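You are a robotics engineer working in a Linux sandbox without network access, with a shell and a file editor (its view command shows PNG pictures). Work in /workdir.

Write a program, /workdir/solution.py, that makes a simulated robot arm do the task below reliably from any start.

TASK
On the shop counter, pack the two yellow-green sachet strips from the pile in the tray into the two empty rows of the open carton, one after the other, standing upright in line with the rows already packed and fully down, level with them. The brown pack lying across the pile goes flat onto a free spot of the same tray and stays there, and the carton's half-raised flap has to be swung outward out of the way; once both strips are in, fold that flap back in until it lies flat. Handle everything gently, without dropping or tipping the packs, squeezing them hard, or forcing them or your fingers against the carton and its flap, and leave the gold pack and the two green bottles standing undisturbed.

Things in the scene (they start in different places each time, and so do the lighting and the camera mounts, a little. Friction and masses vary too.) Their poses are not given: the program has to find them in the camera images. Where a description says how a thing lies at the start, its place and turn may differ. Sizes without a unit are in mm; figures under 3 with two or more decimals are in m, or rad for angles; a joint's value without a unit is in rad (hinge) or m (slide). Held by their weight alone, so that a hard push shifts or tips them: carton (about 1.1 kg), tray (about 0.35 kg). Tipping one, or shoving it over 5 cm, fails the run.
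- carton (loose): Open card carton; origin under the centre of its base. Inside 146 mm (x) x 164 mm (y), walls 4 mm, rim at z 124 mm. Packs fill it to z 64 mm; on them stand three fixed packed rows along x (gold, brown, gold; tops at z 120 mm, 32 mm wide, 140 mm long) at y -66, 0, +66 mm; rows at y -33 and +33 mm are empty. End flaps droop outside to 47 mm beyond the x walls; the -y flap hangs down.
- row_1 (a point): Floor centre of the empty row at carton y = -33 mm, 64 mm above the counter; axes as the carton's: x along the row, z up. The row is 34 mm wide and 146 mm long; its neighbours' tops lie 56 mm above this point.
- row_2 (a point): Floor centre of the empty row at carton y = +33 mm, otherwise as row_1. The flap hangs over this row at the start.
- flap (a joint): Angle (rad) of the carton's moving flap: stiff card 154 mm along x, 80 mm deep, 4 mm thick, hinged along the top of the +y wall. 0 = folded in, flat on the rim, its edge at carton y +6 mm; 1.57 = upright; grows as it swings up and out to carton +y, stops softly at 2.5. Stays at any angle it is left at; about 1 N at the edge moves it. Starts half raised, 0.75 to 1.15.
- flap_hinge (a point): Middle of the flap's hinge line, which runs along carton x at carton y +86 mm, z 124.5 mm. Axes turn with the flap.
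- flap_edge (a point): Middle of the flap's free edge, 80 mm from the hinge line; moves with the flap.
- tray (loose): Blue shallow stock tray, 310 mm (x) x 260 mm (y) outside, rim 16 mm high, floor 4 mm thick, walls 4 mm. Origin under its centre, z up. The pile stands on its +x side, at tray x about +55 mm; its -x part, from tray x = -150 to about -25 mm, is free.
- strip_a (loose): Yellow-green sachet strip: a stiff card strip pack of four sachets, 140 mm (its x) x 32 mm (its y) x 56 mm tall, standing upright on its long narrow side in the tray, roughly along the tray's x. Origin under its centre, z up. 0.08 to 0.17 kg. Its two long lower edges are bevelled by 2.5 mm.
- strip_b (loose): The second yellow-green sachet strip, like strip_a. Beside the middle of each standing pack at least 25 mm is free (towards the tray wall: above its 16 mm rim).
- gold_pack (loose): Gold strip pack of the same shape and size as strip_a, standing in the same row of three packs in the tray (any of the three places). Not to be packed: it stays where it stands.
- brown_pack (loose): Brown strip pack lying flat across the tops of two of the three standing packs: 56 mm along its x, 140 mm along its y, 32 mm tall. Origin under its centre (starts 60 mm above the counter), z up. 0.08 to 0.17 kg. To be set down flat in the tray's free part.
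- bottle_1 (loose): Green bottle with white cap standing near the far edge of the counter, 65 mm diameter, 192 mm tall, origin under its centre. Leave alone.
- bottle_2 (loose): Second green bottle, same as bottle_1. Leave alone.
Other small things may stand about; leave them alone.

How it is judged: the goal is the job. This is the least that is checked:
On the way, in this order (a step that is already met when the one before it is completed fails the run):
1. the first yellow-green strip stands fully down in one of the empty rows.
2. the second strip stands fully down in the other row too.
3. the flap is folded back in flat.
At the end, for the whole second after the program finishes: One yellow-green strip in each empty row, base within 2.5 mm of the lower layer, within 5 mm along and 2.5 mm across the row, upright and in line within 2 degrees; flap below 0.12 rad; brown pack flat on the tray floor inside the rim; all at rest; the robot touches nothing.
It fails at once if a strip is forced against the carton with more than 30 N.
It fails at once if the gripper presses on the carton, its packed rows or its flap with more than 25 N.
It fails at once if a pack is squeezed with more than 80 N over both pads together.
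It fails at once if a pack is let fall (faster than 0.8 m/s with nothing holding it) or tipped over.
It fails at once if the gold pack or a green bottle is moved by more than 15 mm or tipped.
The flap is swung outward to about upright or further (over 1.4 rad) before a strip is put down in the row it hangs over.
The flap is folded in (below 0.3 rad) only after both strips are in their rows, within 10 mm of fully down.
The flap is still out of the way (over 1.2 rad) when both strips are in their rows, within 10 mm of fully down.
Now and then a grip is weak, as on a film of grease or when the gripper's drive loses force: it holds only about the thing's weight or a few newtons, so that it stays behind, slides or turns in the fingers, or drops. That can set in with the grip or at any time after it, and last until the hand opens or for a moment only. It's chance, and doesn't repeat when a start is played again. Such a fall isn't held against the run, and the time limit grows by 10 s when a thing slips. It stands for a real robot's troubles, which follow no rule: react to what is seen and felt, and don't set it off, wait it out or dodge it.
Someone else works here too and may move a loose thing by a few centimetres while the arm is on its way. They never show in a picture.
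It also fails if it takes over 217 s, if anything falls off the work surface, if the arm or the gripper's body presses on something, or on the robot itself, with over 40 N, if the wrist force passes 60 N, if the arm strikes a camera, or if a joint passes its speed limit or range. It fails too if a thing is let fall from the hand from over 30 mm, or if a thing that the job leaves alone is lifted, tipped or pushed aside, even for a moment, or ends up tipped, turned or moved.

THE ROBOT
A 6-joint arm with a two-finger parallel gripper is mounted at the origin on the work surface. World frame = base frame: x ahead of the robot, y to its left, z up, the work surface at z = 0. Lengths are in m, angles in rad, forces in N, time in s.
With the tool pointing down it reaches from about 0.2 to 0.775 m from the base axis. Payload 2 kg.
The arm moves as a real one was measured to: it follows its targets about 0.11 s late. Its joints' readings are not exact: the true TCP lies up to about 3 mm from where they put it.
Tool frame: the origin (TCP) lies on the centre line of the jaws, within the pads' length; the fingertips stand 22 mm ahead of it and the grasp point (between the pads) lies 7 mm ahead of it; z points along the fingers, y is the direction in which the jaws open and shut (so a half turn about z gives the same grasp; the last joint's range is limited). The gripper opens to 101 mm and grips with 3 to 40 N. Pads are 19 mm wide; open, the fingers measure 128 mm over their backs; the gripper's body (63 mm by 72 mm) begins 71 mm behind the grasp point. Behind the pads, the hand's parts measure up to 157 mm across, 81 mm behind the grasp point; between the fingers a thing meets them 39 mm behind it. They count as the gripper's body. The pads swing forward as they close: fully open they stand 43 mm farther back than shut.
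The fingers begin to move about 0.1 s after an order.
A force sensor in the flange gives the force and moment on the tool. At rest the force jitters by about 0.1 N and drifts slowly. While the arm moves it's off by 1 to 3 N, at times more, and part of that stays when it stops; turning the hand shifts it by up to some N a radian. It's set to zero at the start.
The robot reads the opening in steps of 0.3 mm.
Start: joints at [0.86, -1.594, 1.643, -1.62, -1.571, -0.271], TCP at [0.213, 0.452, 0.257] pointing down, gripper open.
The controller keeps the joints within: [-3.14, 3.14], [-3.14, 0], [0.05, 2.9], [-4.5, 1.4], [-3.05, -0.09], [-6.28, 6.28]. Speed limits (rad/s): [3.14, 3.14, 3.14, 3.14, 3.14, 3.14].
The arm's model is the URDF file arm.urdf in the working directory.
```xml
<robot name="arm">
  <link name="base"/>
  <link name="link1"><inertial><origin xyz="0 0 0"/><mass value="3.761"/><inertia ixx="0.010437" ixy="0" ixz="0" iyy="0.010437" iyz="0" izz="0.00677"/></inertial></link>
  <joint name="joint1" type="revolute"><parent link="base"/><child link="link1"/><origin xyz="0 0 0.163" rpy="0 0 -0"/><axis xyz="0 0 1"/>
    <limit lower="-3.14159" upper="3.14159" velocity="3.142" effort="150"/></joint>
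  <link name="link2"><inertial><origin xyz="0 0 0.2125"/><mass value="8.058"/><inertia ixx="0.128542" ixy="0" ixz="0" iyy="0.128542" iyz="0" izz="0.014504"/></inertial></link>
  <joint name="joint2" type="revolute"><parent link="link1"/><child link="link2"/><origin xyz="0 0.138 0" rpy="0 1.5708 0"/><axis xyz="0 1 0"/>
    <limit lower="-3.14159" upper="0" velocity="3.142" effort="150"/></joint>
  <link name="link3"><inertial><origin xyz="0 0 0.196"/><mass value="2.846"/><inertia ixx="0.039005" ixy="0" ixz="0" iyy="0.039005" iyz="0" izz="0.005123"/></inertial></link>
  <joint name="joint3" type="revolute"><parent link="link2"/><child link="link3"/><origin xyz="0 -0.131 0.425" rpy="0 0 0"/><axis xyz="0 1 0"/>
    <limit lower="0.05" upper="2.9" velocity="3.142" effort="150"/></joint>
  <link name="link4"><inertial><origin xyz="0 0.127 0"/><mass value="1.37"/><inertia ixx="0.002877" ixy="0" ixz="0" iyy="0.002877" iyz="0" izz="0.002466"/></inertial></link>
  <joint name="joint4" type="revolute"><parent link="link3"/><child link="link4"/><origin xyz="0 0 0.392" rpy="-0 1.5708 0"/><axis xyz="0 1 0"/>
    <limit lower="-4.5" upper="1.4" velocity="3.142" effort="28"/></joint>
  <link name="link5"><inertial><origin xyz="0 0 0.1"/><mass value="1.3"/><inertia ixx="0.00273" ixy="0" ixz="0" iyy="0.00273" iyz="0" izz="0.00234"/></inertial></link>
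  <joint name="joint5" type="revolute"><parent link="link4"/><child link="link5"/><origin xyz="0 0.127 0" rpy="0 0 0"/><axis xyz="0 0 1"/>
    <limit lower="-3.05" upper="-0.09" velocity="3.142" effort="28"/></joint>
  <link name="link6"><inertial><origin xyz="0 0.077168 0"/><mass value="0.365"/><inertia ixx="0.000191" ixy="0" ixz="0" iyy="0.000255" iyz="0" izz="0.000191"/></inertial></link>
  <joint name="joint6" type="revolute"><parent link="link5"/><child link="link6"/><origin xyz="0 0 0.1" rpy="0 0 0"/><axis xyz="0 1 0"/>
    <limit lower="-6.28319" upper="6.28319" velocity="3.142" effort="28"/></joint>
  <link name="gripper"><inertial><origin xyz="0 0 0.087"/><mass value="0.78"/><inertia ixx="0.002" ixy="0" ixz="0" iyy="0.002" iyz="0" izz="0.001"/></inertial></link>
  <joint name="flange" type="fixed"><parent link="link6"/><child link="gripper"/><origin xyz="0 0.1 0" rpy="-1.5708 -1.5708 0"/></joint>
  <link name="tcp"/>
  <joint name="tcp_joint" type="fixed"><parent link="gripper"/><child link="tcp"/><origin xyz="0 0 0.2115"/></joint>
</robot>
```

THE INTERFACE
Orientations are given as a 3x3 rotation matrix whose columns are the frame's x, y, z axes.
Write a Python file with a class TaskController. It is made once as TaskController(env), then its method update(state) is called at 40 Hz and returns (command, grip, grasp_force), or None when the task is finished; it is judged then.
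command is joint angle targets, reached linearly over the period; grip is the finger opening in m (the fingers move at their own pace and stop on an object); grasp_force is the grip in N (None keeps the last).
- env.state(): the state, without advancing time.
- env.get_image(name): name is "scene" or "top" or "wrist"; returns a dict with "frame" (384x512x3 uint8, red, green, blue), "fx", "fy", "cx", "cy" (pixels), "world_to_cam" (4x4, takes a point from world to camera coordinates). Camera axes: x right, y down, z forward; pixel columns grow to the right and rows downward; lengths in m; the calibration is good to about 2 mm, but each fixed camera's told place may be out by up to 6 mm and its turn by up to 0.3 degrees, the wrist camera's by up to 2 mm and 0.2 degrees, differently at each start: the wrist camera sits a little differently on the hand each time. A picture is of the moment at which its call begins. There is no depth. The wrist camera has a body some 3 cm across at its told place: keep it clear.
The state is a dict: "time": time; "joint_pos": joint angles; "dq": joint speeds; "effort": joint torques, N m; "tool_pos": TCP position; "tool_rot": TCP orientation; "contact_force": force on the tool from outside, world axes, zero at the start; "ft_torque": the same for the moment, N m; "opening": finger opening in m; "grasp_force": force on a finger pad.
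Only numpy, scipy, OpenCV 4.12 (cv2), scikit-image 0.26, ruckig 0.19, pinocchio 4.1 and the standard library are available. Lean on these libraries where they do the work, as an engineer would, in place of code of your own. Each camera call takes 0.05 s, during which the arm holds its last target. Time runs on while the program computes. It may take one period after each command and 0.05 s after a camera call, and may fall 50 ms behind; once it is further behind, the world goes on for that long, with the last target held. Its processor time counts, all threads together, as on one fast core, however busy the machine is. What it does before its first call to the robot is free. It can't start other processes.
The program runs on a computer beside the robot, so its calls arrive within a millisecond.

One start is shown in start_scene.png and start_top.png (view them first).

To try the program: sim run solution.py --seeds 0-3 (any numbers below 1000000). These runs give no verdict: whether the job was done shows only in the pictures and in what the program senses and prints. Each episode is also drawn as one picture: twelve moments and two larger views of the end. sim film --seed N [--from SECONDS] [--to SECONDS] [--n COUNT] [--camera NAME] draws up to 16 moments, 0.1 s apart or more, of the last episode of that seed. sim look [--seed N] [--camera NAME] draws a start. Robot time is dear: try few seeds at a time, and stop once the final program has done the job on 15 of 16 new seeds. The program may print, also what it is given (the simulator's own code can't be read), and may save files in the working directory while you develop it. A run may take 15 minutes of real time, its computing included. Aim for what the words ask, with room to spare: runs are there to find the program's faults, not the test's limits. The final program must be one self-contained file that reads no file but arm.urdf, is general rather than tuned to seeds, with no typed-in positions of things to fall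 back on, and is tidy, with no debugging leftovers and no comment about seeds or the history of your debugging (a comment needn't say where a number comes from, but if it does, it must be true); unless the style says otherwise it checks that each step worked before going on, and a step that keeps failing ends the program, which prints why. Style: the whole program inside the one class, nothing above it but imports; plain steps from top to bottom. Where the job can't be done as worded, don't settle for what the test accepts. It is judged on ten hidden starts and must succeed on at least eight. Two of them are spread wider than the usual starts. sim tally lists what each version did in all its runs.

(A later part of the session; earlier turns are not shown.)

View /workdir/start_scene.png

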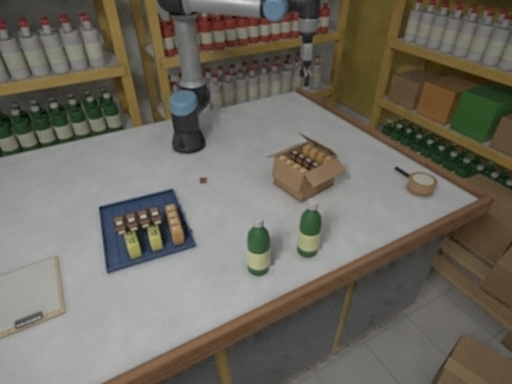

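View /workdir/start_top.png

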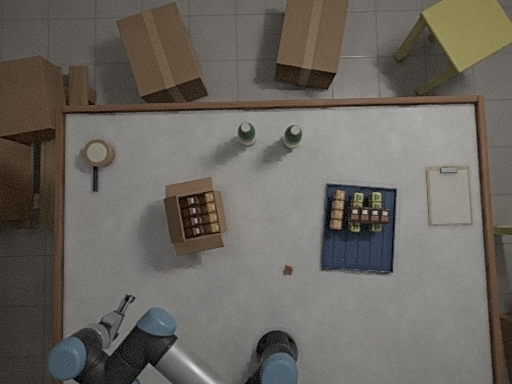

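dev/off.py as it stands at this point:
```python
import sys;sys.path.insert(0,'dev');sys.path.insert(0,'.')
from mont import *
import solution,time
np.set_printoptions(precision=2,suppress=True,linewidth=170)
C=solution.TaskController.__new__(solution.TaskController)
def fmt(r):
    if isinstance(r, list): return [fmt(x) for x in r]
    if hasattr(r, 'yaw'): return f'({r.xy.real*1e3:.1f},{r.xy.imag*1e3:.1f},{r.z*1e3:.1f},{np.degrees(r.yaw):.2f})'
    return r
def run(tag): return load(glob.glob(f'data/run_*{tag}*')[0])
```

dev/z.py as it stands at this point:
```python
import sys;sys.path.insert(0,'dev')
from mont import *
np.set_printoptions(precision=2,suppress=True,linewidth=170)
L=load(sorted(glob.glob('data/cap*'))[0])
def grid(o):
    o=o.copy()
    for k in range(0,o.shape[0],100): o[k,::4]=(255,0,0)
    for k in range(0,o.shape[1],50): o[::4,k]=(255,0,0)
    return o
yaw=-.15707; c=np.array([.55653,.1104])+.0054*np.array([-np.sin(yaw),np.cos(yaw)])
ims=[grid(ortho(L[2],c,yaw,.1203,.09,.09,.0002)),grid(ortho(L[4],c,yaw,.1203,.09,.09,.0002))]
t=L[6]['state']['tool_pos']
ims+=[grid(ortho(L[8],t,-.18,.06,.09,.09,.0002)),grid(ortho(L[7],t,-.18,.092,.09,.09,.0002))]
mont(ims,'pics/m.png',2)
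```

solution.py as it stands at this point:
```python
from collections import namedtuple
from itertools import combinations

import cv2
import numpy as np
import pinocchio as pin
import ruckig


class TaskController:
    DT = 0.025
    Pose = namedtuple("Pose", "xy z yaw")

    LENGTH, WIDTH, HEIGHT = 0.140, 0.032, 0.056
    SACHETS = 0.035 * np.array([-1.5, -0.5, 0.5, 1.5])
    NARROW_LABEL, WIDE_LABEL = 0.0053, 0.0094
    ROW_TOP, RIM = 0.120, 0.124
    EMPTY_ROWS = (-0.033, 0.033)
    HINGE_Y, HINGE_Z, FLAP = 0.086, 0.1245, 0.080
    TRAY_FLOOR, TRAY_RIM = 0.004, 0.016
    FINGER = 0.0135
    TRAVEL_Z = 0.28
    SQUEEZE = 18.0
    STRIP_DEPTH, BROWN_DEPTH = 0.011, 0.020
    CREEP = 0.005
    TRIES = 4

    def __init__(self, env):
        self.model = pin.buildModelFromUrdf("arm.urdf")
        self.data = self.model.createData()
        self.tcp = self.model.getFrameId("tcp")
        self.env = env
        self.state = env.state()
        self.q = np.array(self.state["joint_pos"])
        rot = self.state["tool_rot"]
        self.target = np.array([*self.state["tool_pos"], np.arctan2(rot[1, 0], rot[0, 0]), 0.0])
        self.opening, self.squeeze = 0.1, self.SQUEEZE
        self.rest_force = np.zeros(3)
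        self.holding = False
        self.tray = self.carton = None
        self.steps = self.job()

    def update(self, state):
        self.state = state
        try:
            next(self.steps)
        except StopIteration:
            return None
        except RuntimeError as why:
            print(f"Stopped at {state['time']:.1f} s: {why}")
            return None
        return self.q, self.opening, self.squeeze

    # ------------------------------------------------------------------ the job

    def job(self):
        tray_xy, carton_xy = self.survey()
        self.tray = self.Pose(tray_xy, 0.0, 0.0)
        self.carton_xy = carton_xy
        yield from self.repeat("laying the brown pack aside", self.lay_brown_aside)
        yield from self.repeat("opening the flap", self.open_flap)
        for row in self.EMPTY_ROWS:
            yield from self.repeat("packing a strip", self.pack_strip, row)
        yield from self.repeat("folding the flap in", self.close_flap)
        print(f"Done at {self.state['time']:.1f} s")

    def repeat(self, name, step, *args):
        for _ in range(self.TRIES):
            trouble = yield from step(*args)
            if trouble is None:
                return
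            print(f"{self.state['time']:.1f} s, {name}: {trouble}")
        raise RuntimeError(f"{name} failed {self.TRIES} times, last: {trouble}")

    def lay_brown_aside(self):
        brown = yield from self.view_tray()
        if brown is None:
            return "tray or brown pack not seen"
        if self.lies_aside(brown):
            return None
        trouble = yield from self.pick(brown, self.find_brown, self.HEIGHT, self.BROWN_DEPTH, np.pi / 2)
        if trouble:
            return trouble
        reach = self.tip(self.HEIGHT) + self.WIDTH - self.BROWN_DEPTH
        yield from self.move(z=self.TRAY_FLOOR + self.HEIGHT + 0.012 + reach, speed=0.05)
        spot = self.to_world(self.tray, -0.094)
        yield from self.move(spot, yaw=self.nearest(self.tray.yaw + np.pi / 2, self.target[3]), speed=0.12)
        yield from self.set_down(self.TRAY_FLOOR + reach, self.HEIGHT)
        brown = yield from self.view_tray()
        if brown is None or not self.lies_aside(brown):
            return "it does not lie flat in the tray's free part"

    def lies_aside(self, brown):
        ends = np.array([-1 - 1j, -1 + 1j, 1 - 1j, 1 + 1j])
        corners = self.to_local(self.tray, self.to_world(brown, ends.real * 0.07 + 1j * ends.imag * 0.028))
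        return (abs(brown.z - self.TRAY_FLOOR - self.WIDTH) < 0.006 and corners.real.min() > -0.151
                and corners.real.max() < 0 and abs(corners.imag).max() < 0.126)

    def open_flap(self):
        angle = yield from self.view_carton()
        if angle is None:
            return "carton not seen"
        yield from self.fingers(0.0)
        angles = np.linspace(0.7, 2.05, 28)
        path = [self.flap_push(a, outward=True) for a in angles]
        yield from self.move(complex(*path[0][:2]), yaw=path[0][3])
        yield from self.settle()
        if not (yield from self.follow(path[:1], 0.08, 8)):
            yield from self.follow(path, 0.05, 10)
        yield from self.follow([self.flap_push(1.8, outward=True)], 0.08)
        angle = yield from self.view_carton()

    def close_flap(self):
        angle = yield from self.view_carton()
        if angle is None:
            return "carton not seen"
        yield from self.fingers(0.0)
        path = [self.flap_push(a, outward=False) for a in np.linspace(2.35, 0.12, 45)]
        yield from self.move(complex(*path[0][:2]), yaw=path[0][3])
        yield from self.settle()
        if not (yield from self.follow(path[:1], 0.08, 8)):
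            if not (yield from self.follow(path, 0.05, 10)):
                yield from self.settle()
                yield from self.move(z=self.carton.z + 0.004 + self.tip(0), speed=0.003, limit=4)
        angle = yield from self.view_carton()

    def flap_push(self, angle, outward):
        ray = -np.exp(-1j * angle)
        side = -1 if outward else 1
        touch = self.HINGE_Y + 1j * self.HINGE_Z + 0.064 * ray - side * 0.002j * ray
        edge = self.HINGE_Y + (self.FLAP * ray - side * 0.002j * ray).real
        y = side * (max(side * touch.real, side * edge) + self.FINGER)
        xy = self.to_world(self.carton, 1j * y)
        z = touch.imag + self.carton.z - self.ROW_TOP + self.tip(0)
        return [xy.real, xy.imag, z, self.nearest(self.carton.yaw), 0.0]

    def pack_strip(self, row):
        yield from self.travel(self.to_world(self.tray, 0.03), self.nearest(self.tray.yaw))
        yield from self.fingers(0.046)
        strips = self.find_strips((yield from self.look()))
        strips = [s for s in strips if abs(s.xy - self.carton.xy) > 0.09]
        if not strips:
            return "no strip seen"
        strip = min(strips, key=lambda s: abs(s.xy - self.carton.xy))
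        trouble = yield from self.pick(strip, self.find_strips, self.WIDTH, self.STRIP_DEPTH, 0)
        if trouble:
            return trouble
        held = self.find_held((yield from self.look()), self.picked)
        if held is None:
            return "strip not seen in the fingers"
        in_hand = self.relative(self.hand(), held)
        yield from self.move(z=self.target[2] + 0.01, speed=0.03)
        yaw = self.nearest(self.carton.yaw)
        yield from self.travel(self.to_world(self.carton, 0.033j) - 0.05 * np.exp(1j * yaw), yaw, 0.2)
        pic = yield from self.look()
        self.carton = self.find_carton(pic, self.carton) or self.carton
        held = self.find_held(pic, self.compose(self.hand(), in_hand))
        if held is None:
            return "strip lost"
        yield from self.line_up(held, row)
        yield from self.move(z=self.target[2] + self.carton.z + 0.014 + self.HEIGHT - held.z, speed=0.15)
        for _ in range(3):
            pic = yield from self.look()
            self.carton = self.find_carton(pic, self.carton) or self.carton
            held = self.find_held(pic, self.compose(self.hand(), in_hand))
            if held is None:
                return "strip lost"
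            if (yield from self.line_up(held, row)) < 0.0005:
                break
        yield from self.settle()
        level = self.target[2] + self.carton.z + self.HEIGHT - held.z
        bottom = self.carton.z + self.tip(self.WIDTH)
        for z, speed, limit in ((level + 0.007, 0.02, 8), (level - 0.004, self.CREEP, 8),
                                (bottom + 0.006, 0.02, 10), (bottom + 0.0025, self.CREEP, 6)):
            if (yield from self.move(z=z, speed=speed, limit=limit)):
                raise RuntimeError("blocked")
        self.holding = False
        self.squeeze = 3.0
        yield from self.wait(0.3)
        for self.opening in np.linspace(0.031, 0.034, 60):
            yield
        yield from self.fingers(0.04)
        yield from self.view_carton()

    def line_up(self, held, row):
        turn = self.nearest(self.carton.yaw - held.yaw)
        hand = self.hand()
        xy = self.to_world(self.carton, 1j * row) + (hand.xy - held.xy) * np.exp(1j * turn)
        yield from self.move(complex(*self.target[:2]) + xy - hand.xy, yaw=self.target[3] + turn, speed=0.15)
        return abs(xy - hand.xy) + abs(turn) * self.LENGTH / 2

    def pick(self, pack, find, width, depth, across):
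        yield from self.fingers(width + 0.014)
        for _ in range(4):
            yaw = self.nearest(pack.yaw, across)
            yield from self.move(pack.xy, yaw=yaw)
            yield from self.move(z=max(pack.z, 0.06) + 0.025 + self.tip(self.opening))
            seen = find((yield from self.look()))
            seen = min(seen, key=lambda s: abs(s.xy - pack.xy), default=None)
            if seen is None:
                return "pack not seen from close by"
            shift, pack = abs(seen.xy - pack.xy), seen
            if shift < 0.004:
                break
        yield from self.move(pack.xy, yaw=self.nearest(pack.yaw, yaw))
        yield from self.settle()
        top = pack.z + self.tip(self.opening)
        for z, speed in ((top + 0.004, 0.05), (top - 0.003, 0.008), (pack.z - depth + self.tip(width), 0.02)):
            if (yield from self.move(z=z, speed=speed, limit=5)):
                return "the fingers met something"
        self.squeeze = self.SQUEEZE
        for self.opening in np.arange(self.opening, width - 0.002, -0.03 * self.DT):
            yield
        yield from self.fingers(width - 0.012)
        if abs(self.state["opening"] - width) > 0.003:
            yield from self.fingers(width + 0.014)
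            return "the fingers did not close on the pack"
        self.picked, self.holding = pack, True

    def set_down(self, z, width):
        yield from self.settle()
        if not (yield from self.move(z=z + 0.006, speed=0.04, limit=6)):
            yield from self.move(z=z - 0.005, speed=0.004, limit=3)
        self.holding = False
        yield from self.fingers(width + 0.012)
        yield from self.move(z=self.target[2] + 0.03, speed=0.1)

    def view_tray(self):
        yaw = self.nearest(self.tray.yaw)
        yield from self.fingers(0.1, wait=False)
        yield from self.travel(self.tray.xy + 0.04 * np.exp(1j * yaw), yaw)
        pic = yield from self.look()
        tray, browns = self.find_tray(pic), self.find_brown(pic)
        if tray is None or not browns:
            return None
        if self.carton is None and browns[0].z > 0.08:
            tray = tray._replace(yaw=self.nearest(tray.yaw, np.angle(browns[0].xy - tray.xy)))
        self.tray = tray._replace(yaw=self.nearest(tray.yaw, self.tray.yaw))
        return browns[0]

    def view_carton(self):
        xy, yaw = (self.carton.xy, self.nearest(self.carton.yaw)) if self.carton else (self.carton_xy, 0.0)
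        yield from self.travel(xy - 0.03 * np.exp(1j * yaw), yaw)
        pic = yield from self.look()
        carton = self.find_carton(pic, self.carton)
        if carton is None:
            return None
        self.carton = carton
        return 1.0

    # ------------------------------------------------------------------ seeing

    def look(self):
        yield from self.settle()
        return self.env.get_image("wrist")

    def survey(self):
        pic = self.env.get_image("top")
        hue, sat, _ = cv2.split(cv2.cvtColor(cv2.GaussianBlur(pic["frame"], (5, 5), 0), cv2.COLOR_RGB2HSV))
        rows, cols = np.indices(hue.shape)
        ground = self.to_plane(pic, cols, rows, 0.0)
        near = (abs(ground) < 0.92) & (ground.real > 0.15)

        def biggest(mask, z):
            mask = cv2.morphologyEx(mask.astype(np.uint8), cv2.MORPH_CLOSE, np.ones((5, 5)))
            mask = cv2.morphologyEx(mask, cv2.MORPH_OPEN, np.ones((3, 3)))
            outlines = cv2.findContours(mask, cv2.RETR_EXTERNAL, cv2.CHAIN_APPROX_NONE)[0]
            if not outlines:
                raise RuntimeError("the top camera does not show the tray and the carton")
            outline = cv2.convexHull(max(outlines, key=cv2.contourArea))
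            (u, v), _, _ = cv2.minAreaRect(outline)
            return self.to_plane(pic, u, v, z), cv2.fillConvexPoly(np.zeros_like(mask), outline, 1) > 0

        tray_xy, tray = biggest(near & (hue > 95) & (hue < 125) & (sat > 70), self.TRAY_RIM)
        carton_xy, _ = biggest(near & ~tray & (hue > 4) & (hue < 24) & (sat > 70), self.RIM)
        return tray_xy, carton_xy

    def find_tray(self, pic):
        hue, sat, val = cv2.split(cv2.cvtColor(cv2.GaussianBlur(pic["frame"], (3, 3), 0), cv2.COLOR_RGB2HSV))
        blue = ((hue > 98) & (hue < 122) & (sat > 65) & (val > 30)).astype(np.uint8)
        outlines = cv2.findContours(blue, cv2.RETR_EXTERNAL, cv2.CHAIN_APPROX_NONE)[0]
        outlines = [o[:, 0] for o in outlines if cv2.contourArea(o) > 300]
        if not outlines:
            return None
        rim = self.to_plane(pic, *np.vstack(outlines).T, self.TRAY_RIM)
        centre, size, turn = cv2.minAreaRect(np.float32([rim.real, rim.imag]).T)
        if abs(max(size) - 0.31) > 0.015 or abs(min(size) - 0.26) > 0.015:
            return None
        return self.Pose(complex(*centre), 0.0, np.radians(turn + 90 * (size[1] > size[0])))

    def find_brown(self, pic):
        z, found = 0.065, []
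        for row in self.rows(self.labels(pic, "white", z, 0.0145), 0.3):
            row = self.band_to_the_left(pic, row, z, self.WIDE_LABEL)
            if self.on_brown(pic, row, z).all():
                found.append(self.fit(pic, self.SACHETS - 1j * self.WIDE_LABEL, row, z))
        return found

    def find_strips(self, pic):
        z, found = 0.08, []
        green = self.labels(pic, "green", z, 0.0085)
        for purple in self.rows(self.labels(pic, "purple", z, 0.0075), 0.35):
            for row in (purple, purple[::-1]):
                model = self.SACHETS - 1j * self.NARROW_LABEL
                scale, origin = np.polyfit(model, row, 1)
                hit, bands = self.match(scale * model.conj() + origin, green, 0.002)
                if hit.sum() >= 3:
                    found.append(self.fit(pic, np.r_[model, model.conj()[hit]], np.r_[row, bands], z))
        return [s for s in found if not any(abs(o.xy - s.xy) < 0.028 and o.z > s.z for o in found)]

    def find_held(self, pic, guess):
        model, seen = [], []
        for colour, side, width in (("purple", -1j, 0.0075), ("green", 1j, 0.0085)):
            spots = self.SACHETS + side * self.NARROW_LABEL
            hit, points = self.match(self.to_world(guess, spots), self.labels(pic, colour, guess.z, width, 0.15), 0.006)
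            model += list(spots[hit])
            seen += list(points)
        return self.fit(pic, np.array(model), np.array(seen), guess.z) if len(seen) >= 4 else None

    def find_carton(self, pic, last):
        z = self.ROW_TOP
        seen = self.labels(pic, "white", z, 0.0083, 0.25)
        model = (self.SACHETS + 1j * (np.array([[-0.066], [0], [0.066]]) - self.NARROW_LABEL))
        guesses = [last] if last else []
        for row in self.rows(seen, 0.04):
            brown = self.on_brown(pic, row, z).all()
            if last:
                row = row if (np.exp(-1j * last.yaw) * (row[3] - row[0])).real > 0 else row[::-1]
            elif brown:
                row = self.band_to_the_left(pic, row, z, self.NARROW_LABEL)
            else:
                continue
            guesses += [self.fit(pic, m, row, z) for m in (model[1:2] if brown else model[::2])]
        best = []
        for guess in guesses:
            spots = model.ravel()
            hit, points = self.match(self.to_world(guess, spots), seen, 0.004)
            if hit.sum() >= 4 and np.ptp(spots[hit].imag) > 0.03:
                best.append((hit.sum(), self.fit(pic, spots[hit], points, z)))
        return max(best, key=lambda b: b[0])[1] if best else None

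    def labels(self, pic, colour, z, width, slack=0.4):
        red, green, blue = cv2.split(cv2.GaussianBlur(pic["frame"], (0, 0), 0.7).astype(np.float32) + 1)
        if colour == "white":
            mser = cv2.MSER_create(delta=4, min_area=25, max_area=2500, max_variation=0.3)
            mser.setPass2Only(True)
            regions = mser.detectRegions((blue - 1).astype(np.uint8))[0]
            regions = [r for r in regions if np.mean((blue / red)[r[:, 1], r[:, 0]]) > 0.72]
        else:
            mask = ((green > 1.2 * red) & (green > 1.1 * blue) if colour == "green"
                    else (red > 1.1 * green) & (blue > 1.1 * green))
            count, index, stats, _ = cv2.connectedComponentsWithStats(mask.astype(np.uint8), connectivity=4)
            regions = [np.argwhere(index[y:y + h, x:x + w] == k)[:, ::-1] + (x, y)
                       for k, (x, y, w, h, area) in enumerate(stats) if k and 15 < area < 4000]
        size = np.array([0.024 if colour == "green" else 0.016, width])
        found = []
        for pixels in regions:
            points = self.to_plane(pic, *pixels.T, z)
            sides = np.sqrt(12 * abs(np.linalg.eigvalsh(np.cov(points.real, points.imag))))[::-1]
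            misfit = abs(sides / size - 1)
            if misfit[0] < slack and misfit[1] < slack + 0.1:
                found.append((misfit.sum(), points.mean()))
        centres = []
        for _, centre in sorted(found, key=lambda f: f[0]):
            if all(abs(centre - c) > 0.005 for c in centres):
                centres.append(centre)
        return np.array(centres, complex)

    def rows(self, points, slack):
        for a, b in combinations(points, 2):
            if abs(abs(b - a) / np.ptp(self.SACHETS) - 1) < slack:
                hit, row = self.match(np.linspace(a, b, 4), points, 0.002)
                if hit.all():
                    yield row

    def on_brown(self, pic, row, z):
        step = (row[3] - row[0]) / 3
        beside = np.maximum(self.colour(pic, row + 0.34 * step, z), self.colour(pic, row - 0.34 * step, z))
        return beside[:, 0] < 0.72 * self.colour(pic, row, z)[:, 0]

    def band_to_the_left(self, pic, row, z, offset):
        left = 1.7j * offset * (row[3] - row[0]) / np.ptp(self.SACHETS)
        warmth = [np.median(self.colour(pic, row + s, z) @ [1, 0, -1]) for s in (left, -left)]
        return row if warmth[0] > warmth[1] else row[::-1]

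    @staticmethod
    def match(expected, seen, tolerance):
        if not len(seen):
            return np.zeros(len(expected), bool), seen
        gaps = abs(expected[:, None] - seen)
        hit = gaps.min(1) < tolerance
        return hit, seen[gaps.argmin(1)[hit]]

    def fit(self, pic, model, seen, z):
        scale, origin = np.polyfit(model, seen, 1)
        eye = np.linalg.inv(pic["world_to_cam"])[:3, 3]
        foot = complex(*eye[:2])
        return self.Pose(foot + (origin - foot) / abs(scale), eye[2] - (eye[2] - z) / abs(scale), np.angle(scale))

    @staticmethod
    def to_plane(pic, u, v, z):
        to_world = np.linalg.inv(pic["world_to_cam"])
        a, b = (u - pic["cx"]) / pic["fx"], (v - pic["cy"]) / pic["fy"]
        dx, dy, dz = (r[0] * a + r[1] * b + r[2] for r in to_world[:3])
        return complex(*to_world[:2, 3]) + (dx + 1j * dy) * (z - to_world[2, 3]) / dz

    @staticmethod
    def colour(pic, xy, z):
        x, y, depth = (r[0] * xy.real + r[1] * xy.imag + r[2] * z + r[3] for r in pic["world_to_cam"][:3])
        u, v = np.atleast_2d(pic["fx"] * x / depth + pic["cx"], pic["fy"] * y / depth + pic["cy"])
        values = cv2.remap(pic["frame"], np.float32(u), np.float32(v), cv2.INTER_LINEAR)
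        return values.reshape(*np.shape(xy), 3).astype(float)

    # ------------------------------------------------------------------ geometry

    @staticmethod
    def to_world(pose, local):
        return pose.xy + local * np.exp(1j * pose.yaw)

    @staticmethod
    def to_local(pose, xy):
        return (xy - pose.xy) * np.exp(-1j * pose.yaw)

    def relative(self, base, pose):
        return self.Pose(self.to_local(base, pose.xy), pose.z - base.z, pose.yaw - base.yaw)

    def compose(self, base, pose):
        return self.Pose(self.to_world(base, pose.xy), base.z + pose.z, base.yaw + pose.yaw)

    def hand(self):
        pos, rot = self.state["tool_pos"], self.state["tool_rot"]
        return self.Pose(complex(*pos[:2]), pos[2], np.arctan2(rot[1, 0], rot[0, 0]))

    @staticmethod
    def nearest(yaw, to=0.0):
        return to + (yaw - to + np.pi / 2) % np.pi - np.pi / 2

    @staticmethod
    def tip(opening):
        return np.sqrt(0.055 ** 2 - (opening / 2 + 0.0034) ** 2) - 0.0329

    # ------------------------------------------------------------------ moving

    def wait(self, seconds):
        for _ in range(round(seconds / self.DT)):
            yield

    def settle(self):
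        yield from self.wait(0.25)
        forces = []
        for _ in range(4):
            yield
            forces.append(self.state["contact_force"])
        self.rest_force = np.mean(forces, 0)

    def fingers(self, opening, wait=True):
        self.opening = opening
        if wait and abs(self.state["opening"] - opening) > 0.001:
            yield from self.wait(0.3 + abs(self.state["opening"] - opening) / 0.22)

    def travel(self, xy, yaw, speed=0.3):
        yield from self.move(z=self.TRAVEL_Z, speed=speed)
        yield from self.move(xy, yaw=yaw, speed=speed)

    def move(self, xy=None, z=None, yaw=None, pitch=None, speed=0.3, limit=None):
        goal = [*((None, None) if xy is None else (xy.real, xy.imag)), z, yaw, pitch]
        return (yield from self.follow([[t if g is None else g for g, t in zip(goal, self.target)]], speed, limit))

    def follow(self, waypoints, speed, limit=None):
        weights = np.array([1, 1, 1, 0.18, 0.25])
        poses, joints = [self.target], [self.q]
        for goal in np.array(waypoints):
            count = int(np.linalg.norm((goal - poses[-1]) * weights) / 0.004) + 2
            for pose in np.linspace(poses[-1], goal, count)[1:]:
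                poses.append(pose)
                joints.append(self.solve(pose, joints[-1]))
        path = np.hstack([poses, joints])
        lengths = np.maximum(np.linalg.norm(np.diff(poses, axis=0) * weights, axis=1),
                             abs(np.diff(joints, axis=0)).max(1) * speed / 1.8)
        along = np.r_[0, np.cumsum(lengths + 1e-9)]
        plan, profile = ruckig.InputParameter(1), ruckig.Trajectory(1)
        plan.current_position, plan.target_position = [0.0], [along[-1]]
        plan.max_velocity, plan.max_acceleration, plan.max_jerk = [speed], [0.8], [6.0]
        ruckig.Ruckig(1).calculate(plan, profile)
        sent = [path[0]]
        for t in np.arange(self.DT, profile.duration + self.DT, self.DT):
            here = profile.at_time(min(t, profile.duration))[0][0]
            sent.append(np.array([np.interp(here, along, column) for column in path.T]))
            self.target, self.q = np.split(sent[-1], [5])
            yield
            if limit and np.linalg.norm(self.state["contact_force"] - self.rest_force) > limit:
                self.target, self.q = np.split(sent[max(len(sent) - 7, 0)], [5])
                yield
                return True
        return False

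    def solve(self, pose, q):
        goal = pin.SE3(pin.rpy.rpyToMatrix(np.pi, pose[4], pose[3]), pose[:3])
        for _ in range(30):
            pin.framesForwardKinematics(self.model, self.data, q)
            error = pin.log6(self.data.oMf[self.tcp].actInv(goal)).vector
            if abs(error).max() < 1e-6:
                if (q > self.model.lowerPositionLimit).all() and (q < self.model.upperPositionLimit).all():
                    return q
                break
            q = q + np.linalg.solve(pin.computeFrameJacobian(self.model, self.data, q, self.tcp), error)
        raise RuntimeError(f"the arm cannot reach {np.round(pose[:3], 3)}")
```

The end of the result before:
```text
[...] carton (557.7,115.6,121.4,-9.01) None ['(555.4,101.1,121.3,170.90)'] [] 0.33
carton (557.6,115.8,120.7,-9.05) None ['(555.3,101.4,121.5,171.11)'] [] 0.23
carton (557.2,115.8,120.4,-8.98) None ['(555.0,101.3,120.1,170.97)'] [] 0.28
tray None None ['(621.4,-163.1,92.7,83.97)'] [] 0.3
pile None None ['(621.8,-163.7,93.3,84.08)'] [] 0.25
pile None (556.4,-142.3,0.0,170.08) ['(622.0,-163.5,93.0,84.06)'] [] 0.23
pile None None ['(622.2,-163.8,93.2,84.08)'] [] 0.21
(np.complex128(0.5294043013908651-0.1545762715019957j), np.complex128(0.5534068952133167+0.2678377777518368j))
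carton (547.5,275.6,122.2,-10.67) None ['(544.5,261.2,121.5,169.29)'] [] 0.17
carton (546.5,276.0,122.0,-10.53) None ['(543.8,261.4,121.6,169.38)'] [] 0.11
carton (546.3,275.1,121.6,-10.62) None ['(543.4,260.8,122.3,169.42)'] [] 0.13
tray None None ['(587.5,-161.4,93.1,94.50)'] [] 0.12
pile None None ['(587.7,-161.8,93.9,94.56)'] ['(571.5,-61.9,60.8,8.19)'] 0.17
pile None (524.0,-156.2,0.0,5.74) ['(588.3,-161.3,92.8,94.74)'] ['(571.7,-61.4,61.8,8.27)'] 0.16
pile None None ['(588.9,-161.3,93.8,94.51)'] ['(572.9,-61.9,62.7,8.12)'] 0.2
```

```bash
cd /workdir; python - <<'E'
s=open('solution.py').read()
s=s.replace("self.travel(self.tray.xy + 0.04 * np.exp(1j * yaw), yaw)","self.travel(self.tray.xy, yaw, pitch=-0.17)")
s=s.replace("self.travel(self.to_world(self.tray, 0.03), self.nearest(self.tray.yaw))","self.travel(self.to_world(self.tray, 0.02j), self.nearest(self.tray.yaw), pitch=-0.17)")
s=s.replace("def travel(self, xy, yaw, speed=0.3):","def travel(self, xy, yaw, speed=0.3, pitch=0.0):").replace("self.move(xy, yaw=yaw, speed=speed)","self.move(xy, yaw=yaw, pitch=pitch, speed=speed)")
s=s.replace("yield from self.move(pack.xy, yaw=yaw)\n","yield from self.move(pack.xy, yaw=yaw, pitch=0.0)\n")
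s=s.replace("""row, z))
        return found
""","""row, z))
        return [pack for pack in found if pack.z < 0.11]
""")
open('solution.py','w').write(s)
E
cat > dev/go.sh <<'E'
cd /workdir; cat ${2:-solution.py} dev/wrap.py > dev/logged.py; sim run dev/logged.py --seeds $1
E
cat > dev/show.py <<'E'
import sys;sys.path.insert(0,'dev')
from off import *
from itertools import groupby
R=run(sys.argv[1])
print('\n'.join(R['notes']))
if len(sys.argv)>2:
  for k,g in groupby(R['trace'],lambda r:r[-1]):
    a=np.array([r[:-1] for r in g]); f=np.linalg.norm(a[:,10:13],axis=1)
    print(f"{a[0,0]:6.1f} {k:45s} {a[-1,1:4]*1e3} F{a[f.argmax(),10:13]} o{a[-1,7]*1e3:.1f} g{a[-1,8]:.1f}")
ims=[]
for i,p in enumerate(R['pics']):
    im=p['frame'].copy(); cv2.putText(im,f"#{i} {p['state']['time']:.1f}",(5,25),0,.8,(255,0,0),2); ims.append(im)
mont(ims,'pics/m.png',5,.75)
E
sh dev/go.sh 0
```

```text
seed 0: ran (36.0 s, 0.05 s of it while the program computed)
  peaks (forces smoothed over 0.04 s; joint_speed as a share of its limit): {'wrist_N': 3.89, 'joint_speed': 0.52}
  printed:
    33.3 s, packing a strip: no strip seen
    33.8 s, packing a strip: no strip seen
    34.2 s, packing a strip: no strip seen
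    34.6 s, packing a strip: no strip seen
    Stopped at 34.6 s: packing a strip failed 4 times, last: no strip seen
    log 22559.653
seed 0 drawn, picture: /workdir/pics/film_7_0.png
1 run
```

```bash
cd /workdir; python dev/show.py 22559.653 1
```

View /workdir/pics/m.png

```text
3.9 #1 find_tray (525.8,-157.1,0.0,5.78)
3.9 #1 find_brown ['(588.3,-160.6,92.6,94.70)']
7.3 #2 find_brown ['(588.4,-161.0,93.9,94.66)']
20.4 #3 find_tray (525.9,-155.9,0.0,5.72)
20.4 #3 find_brown ['(431.8,-167.5,37.8,96.02)']
22.7 #4 find_carton (547.2,276.1,121.6,-10.67)
30.4 #5 find_carton (547.4,275.9,121.5,-10.62)
33.3 #6 find_strips []
33.8 #7 find_strips []
34.2 #8 find_strips []
34.6 #9 find_strips []
   0.0 lay_brown_aside/view_tray/travel/move/follow  [ 528.   -152.05  279.81] F[ 4.81 -4.7   0.48] o100.2 g0.0
   3.5 lay_brown_aside/view_tray/look/settle/wait    [ 529.38 -154.56  280.  ] F[ 4.18 -3.54  0.49] o100.2 g0.0
   3.8 lay_brown_aside/view_tray/look/settle         [ 529.4  -154.58  280.01] F[ 3.83 -3.33  0.32] o100.2 g0.0
   3.9 lay_brown_aside/pick/fingers/wait             [ 529.42 -154.57  280.02] F[-0.1   0.23  0.09] o70.5 g0.0
   4.3 lay_brown_aside/pick/move/follow              [ 588.13 -160.51  126.26] F[-7.49  2.94 -0.73] o69.9 g0.0
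   6.9 lay_brown_aside/pick/look/settle/wait         [ 588.33 -160.58  124.14] F[-6.72  3.63 -0.4 ] o69.9 g0.0
   7.2 lay_brown_aside/pick/look/settle              [ 588.34 -160.6   124.13] F[-6.76  3.47 -0.4 ] o69.9 g0.0
   7.3 lay_brown_aside/pick/move/follow              [ 588.34 -160.81  124.15] F[0.13 0.2  0.23] o69.9 g0.0
   7.5 lay_brown_aside/pick/settle/wait              [ 588.41 -161.    124.12] F[ 0.17 -0.19  0.09] o69.9 g0.0
   7.7 lay_brown_aside/pick/settle                   [ 588.42 -160.99  124.14] F[ 0.36  0.15 -0.02] o69.9 g0.0
   7.8 lay_brown_aside/pick/move/follow              [ 588.4  -160.99   87.14] F[-0.08 -1.02  0.47] o69.9 g0.0
  10.1 lay_brown_aside/pick                          [ 588.42 -161.02   86.16] F[ 0.27 -0.04  0.46] o58.0 g0.0
  10.6 lay_brown_aside/pick/fingers/wait             [ 588.48 -161.01   86.28] F[-0.51  0.24  3.71] o55.5 g18.3
  11.0 lay_brown_aside/move/follow                   [ 434.71 -166.38   96.19] F[ 1.25 -0.58 -2.13] o55.5 g19.2
  13.0 lay_brown_aside/set_down/settle/wait          [ 432.21 -166.49   96.19] F[ 0.37 -0.14 -1.91] o55.5 g19.2
  13.2 lay_brown_aside/set_down/settle               [ 432.19 -166.46   96.15] F[ 0.3  -0.41 -1.92] o55.5 g19.2
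  13.3 lay_brown_aside/set_down/move/follow          [ 432.17 -166.47   29.77] F[-1.83  1.19  5.4 ] o55.5 g19.7
  16.3 lay_brown_aside/set_down/fingers/wait         [ 432.26 -166.52   30.07] F[-1.64  1.01  6.17] o68.0 g0.0
  16.6 lay_brown_aside/set_down/move/follow          [ 432.43 -166.64   57.82] F[-0.67  0.25  2.51] o68.0 g0.0
  17.2 lay_brown_aside/view_tray/travel/move/follow  [ 524.87 -157.08  279.98] F[ 6.03 -3.12  2.55] o99.8 g0.0
  20.0 lay_brown_aside/view_tray/look/settle/wait    [ 525.79 -157.05  280.03] F[ 6.28 -2.73  2.77] o99.8 g0.0
  20.2 lay_brown_aside/view_tray/look/settle         [ 525.78 -157.03  279.99] F[ 6.13 -2.69  2.54] o99.8 g0.0
  20.4 open_flap/view_carton/travel/move/follow      [523.41 265.32 279.96] F[ 1.73 -1.07  0.47] o99.8 g0.0
  22.4 open_flap/view_carton/look/settle/wait        [523.39 267.84 279.96] F[ 0.49 -0.93 -1.16] o99.8 g0.0
  22.6 open_flap/view_carton/look/settle             [523.42 267.83 279.98] F[ 0.56 -1.2  -1.  ] o99.8 g0.0
  22.7 open_flap/fingers/wait                        [523.42 267.81 280.01] F[ 0.06  0.43 -0.15] o21.8 g0.0
  23.5 open_flap/move/follow                         [547.69 284.93 279.96] F[ 0.19  0.16 -0.99] o-0.0 g0.0
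  24.2 open_flap/settle/wait                         [549.04 285.91 279.99] F[-0.01 -1.08  0.14] o-0.0 g0.0
  24.4 open_flap/settle                              [549.03 285.91 280.  ] F[-0.05 -1.14  0.18] o-0.0 g0.0
  24.5 open_flap/follow                              [563.42 361.88 210.27] F[-1.21 -2.98  3.04] o-0.0 g0.0
  28.5 open_flap/view_carton/travel/move/follow      [519.29 284.2  280.26] F[ 0.42  2.1  -1.12] o-0.0 g0.0
  30.1 open_flap/view_carton/look/settle/wait        [517.72 281.63 280.05] F[0.41 0.87 0.13] o-0.0 g0.0
  30.4 open_flap/view_carton/look/settle             [517.7  281.62 279.99] F[ 0.49  0.95 -0.23] o-0.0 g0.0
  30.4 pack_strip/travel/move/follow                 [ 523.82 -133.14  279.91] F[-0.62  1.99  0.42] o-0.0 g0.0
  32.5 pack_strip/fingers/wait                       [ 523.9  -136.05  280.02] F[-0.88  1.2   0.99] o45.6 g0.0
  33.0 pack_strip/look/settle/wait                   [ 523.89 -136.06  280.02] F[-0.85  1.17  0.83] o45.9 g0.0
  33.2 pack_strip/look/settle                        [ 523.89 -136.02  279.98] F[-0.72  1.15  0.91] o45.9 g0.0
  33.3 pack_strip/travel/move/follow                 [ 523.9  -136.07  280.  ] F[-0.08 -0.06 -0.1 ] o45.9 g0.0
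  33.4 pack_strip/look/settle/wait                   [ 523.89 -136.06  280.  ] F[-0.23  0.23  0.  ] o45.9 g0.0
  33.6 pack_strip/look/settle                        [ 523.87 -136.03  279.95] F[-0.13  0.04  0.27] o45.9 g0.0
  33.8 pack_strip/travel/move/follow                 [ 523.89 -136.06  280.  ] F[ 0.01 -0.12 -0.07] o45.9 g0.0
  33.9 pack_strip/look/settle/wait                   [ 523.9  -136.05  280.02] F[-0.24 -0.07 -0.22] o45.9 g0.0
  34.1 pack_strip/look/settle                        [ 523.9  -136.04  280.03] F[-0.07 -0.01 -0.27] o45.9 g0.0
  34.2 pack_strip/travel/move/follow                 [ 523.91 -136.05  280.02] F[ 0.03 -0.18 -0.04] o45.9 g0.0
  34.3 pack_strip/look/settle/wait                   [ 523.9  -136.06  280.02] F[-0.17 -0.12 -0.08] o45.9 g0.0
  34.5 pack_strip/look/settle                        [ 523.9  -136.03  280.  ] F[ 0.04 -0.22 -0.12] o45.9 g0.0
  34.6                                               [ 523.89 -136.02  280.01] F[ 0.02 -0.04  0.1 ] o45.9 g0.0
```

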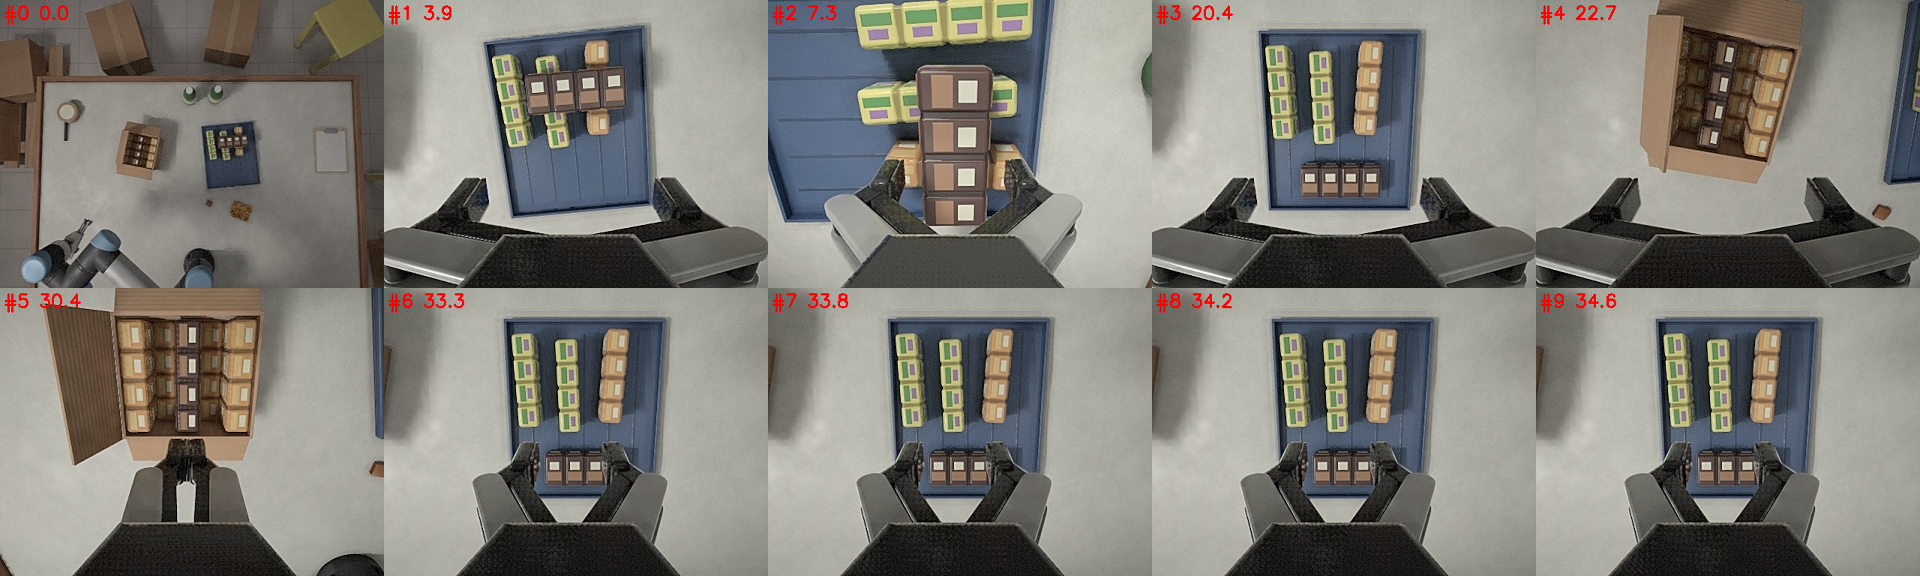

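```bash
cd /workdir; python - <<'E'
import sys;sys.path.insert(0,'dev')
from off import *
R=run('22559.653'); p=R['pics'][6]; f=p['frame']
print(f[80,225:260].T)
lab=cv2.cvtColor(f,cv2.COLOR_RGB2LAB)
r,g,b=cv2.split(cv2.GaussianBlur(f,(0,0),.7).astype(float))
c=lambda m:np.dstack([np.clip(m,0,255).astype(np.uint8)]*3)[40:220,140:340]
mont([f[40:220,140:340],c((lab[...,1]-128.)*4+128),c(((r>.98*g)&(b>.92*g))*255),c(((g>1.2*r)&(g>1.1*b))*255)],'pics/m.png',2,4)
E
cat > dev/ba2.py <<'E'
import sys;sys.path.insert(0,'dev')
from off import *
from scipy.optimize import least_squares
from scipy.spatial.transform import Rotation as Ro
for f in sorted(glob.glob('data/cap*'))[:2]:
    L=load(f); obs=[]
    car=C.find_carton(L[2],None); br=C.find_brown(L[6])[0]
    M=[(C.SACHETS+1j*(np.array([[-.066],[0]])-.0053)).ravel(),C.SACHETS-.0094j]
    for p in L[2:9]:
        for k,(o,z,w) in enumerate(((car,.12,.0083),(br,.092,.0145))):
            hit,pts=C.match(C.to_world(o,M[k]),C.labels(p,'white',z,w,.15),.003)
            if hit.sum()>=3: obs.append((p,k,M[k][hit],proj(p,np.c_[pts.real,pts.imag,pts.real*0+z])))
    for free in ([],[12],[13],[14],[12,13,14]):
      def res(y):
        x=np.r_[y[:12],0,0,0]; x[free]=y[12:]
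        D=np.eye(4);D[:3,:3]=Ro.from_rotvec(x[3:6]).as_matrix();D[:3,3]=x[:3]; out=[]
        for p,k,m,uv in obs:
            w=complex(*x[6+3*k:8+3*k])+(m.real*(1+x[14])+1j*m.imag)*np.exp(1j*x[8+3*k])
            q=proj({**p,'world_to_cam':D@p['world_to_cam']},np.c_[w.real,w.imag,w.real*0+(.1203,.0923)[k]])-[p['cx'],p['cy']]
            q=q*(1+x[13]+x[12]*(q**2).sum(1,keepdims=True)/332**2)+[p['cx'],p['cy']]; out.append((q-uv).ravel())
        return np.r_[np.concatenate(out)/.1,x[:3]/.002,x[3:6]/.003]
      r=least_squares(res,np.r_[np.zeros(6),car.xy.real,car.xy.imag,car.yaw,br.xy.real,br.xy.imag,br.yaw,np.zeros(len(free))],x_scale=.001)
      print(free,r.x[:6]*1e3,r.x[12:]*1e3,round(np.std(r.fun[:-6])*.1,3))
E
python dev/ba2.py
```

View /workdir/pics/m.png

```text
[[ 37  39  13 104 189 206 207 201 196 156 106 101  97  99 100 105  88 163 203 182 143 132 144 143 140 130 172 199 202 176 145 148 120  55  45]
 [ 43  44  17 105 188 203 204 200 202 172 132 135 136 139 139 139 113 177 204 173 127 111 120 120 118 111 157 188 193 168 138 143 118  57  50]
 [ 48  43   4  76 143 146 141 136 140 114  77  84  86  91  90  89  64 131 169 155 128 128 147 147 137 115 140 152 144 115  88 103  91  44  49]]
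[] [-1.02  0.67 -0.65  2.34  4.2  -4.87] [] 0.147
[12] [-1.02  0.73 -0.86  2.54  4.2  -4.93] [-11.24] 0.146
[13] [-0.98  0.67 -3.56  2.31  4.02 -4.44] [-10.37] 0.137
[14] [-1.07  0.75  0.02  2.76  4.35 -4.95] [3.45] 0.135
[12, 13, 14] [-1.03  0.78 -2.43  2.79  4.19 -4.65] [-7.34 -7.77  2.74] 0.129
[] [ -0.3   -0.21  -1.45  -0.52   1.01 -10.35] [] 0.168
[12] [ -0.29  -0.14  -1.73  -0.25   1.01 -10.44] [-15.48] 0.166
[13] [ -0.29  -0.21  -1.83  -0.52   0.99 -10.29] [-1.35] 0.168
[14] [ -0.32  -0.17  -1.16  -0.34   1.08 -10.4 ] [1.51] 0.166
[12, 13, 14] [ -0.31  -0.11  -1.38  -0.1    1.07 -10.49] [-14.55   0.18   1.43] 0.164
```

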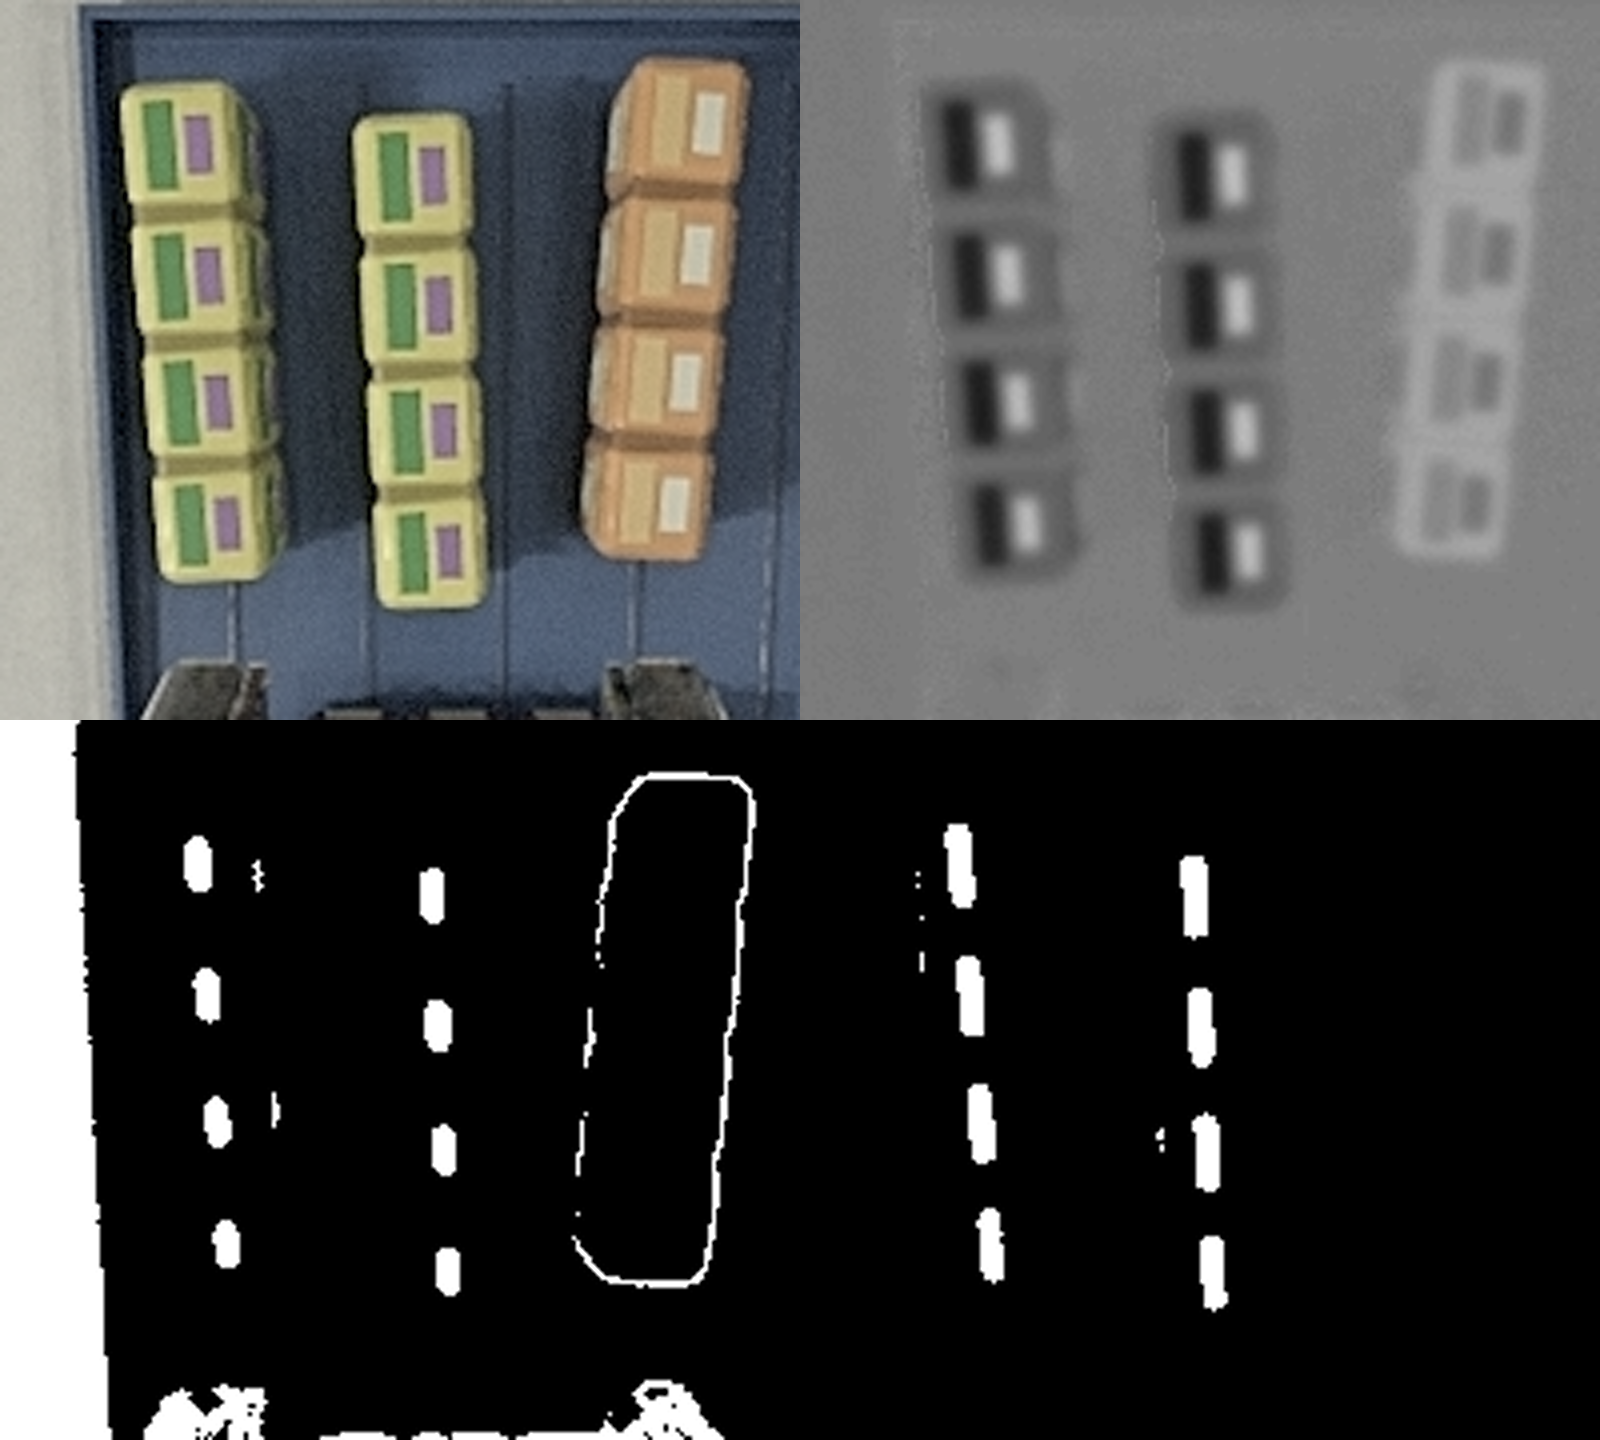

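```bash
cd /workdir; python - <<'E'
s=open('solution.py').read()
a=s.index("        red, green, blue = cv2.split(cv2.GaussianBlur(pic");b=s.index("        size = np.array([0.024 if")
s=s[:a]+'''        frame = cv2.GaussianBlur(pic["frame"], (0, 0), 0.7)
        redness = cv2.cvtColor(frame.astype(np.float32) / 255, cv2.COLOR_RGB2LAB)[..., 1]
        channel = {"white": frame[..., 2], "purple": 128 + 3 * redness, "green": 128 - 3 * redness}[colour]
        mser = cv2.MSER_create(delta=4, min_area=25, max_area=3000, max_variation=0.6)
        mser.setPass2Only(True)
        regions = []
        for pixels in mser.detectRegions(np.clip(channel, 0, 255).astype(np.uint8))[0]:
            red, green, blue = frame[pixels[:, 1], pixels[:, 0]].mean(0)
            if {"white": blue > 0.72 * red and green > 0.9 * red,
                "purple": red > green and blue > 0.93 * green,
                "green": green > 1.12 * red and green > 1.1 * blue}[colour]:
                regions.append(pixels)
'''+s[b:]
open('solution.py','w').write(s)
E
python - <<'E'
import sys;sys.path.insert(0,'dev')
from off import *
for p in run('22559.653')['pics'][1:8]+load(sorted(glob.glob('data/cap*'))[1])[2:]:
        t=time.time();print(fmt(C.find_carton(p,None)),fmt(C.find_brown(p)),fmt(C.find_strips(p)),round(time.time()-t,2))
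E
```

```text
None ['(588.3,-160.6,92.6,94.70)'] ['(572.1,-60.9,61.4,8.21)'] 0.4
None ['(588.4,-161.0,93.9,94.66)'] ['(571.9,-61.4,62.2,8.24)'] 0.18
None ['(431.8,-167.5,37.8,96.02)'] ['(572.0,-60.7,61.5,8.18)', '(570.3,-125.6,62.2,8.31)'] 0.19
(547.2,276.1,121.6,-10.67) [] [] 0.09
(547.4,275.9,121.5,-10.62) [] [] 0.1
None [] ['(572.1,-60.9,61.9,8.25)', '(570.4,-125.6,61.1,8.20)'] 0.16
None [] ['(572.1,-61.0,62.2,8.20)', '(570.4,-125.6,61.2,8.19)'] 0.13
(547.5,275.6,122.2,-10.67) [] [] 0.09
(546.5,276.0,122.0,-10.53) [] [] 0.09
(546.3,275.1,121.6,-10.62) [] [] 0.1
None ['(587.5,-161.4,93.1,94.50)'] ['(570.9,-61.8,61.3,8.21)'] 0.11
None ['(587.7,-161.8,93.9,94.56)'] ['(571.5,-61.8,60.8,8.17)'] 0.13
None ['(588.3,-161.3,92.8,94.74)'] ['(571.7,-61.4,62.1,8.25)'] 0.12
None ['(588.9,-161.3,93.8,94.51)'] ['(573.0,-61.9,63.1,8.16)'] 0.15
None ['(588.8,-161.3,93.8,94.44)'] [] 0.13
None ['(588.8,-161.3,93.6,94.47)'] ['(572.9,-61.8,62.6,8.13)'] 0.13
None ['(588.9,-161.3,93.8,94.47)'] ['(572.9,-61.9,63.0,8.15)'] 0.12
```

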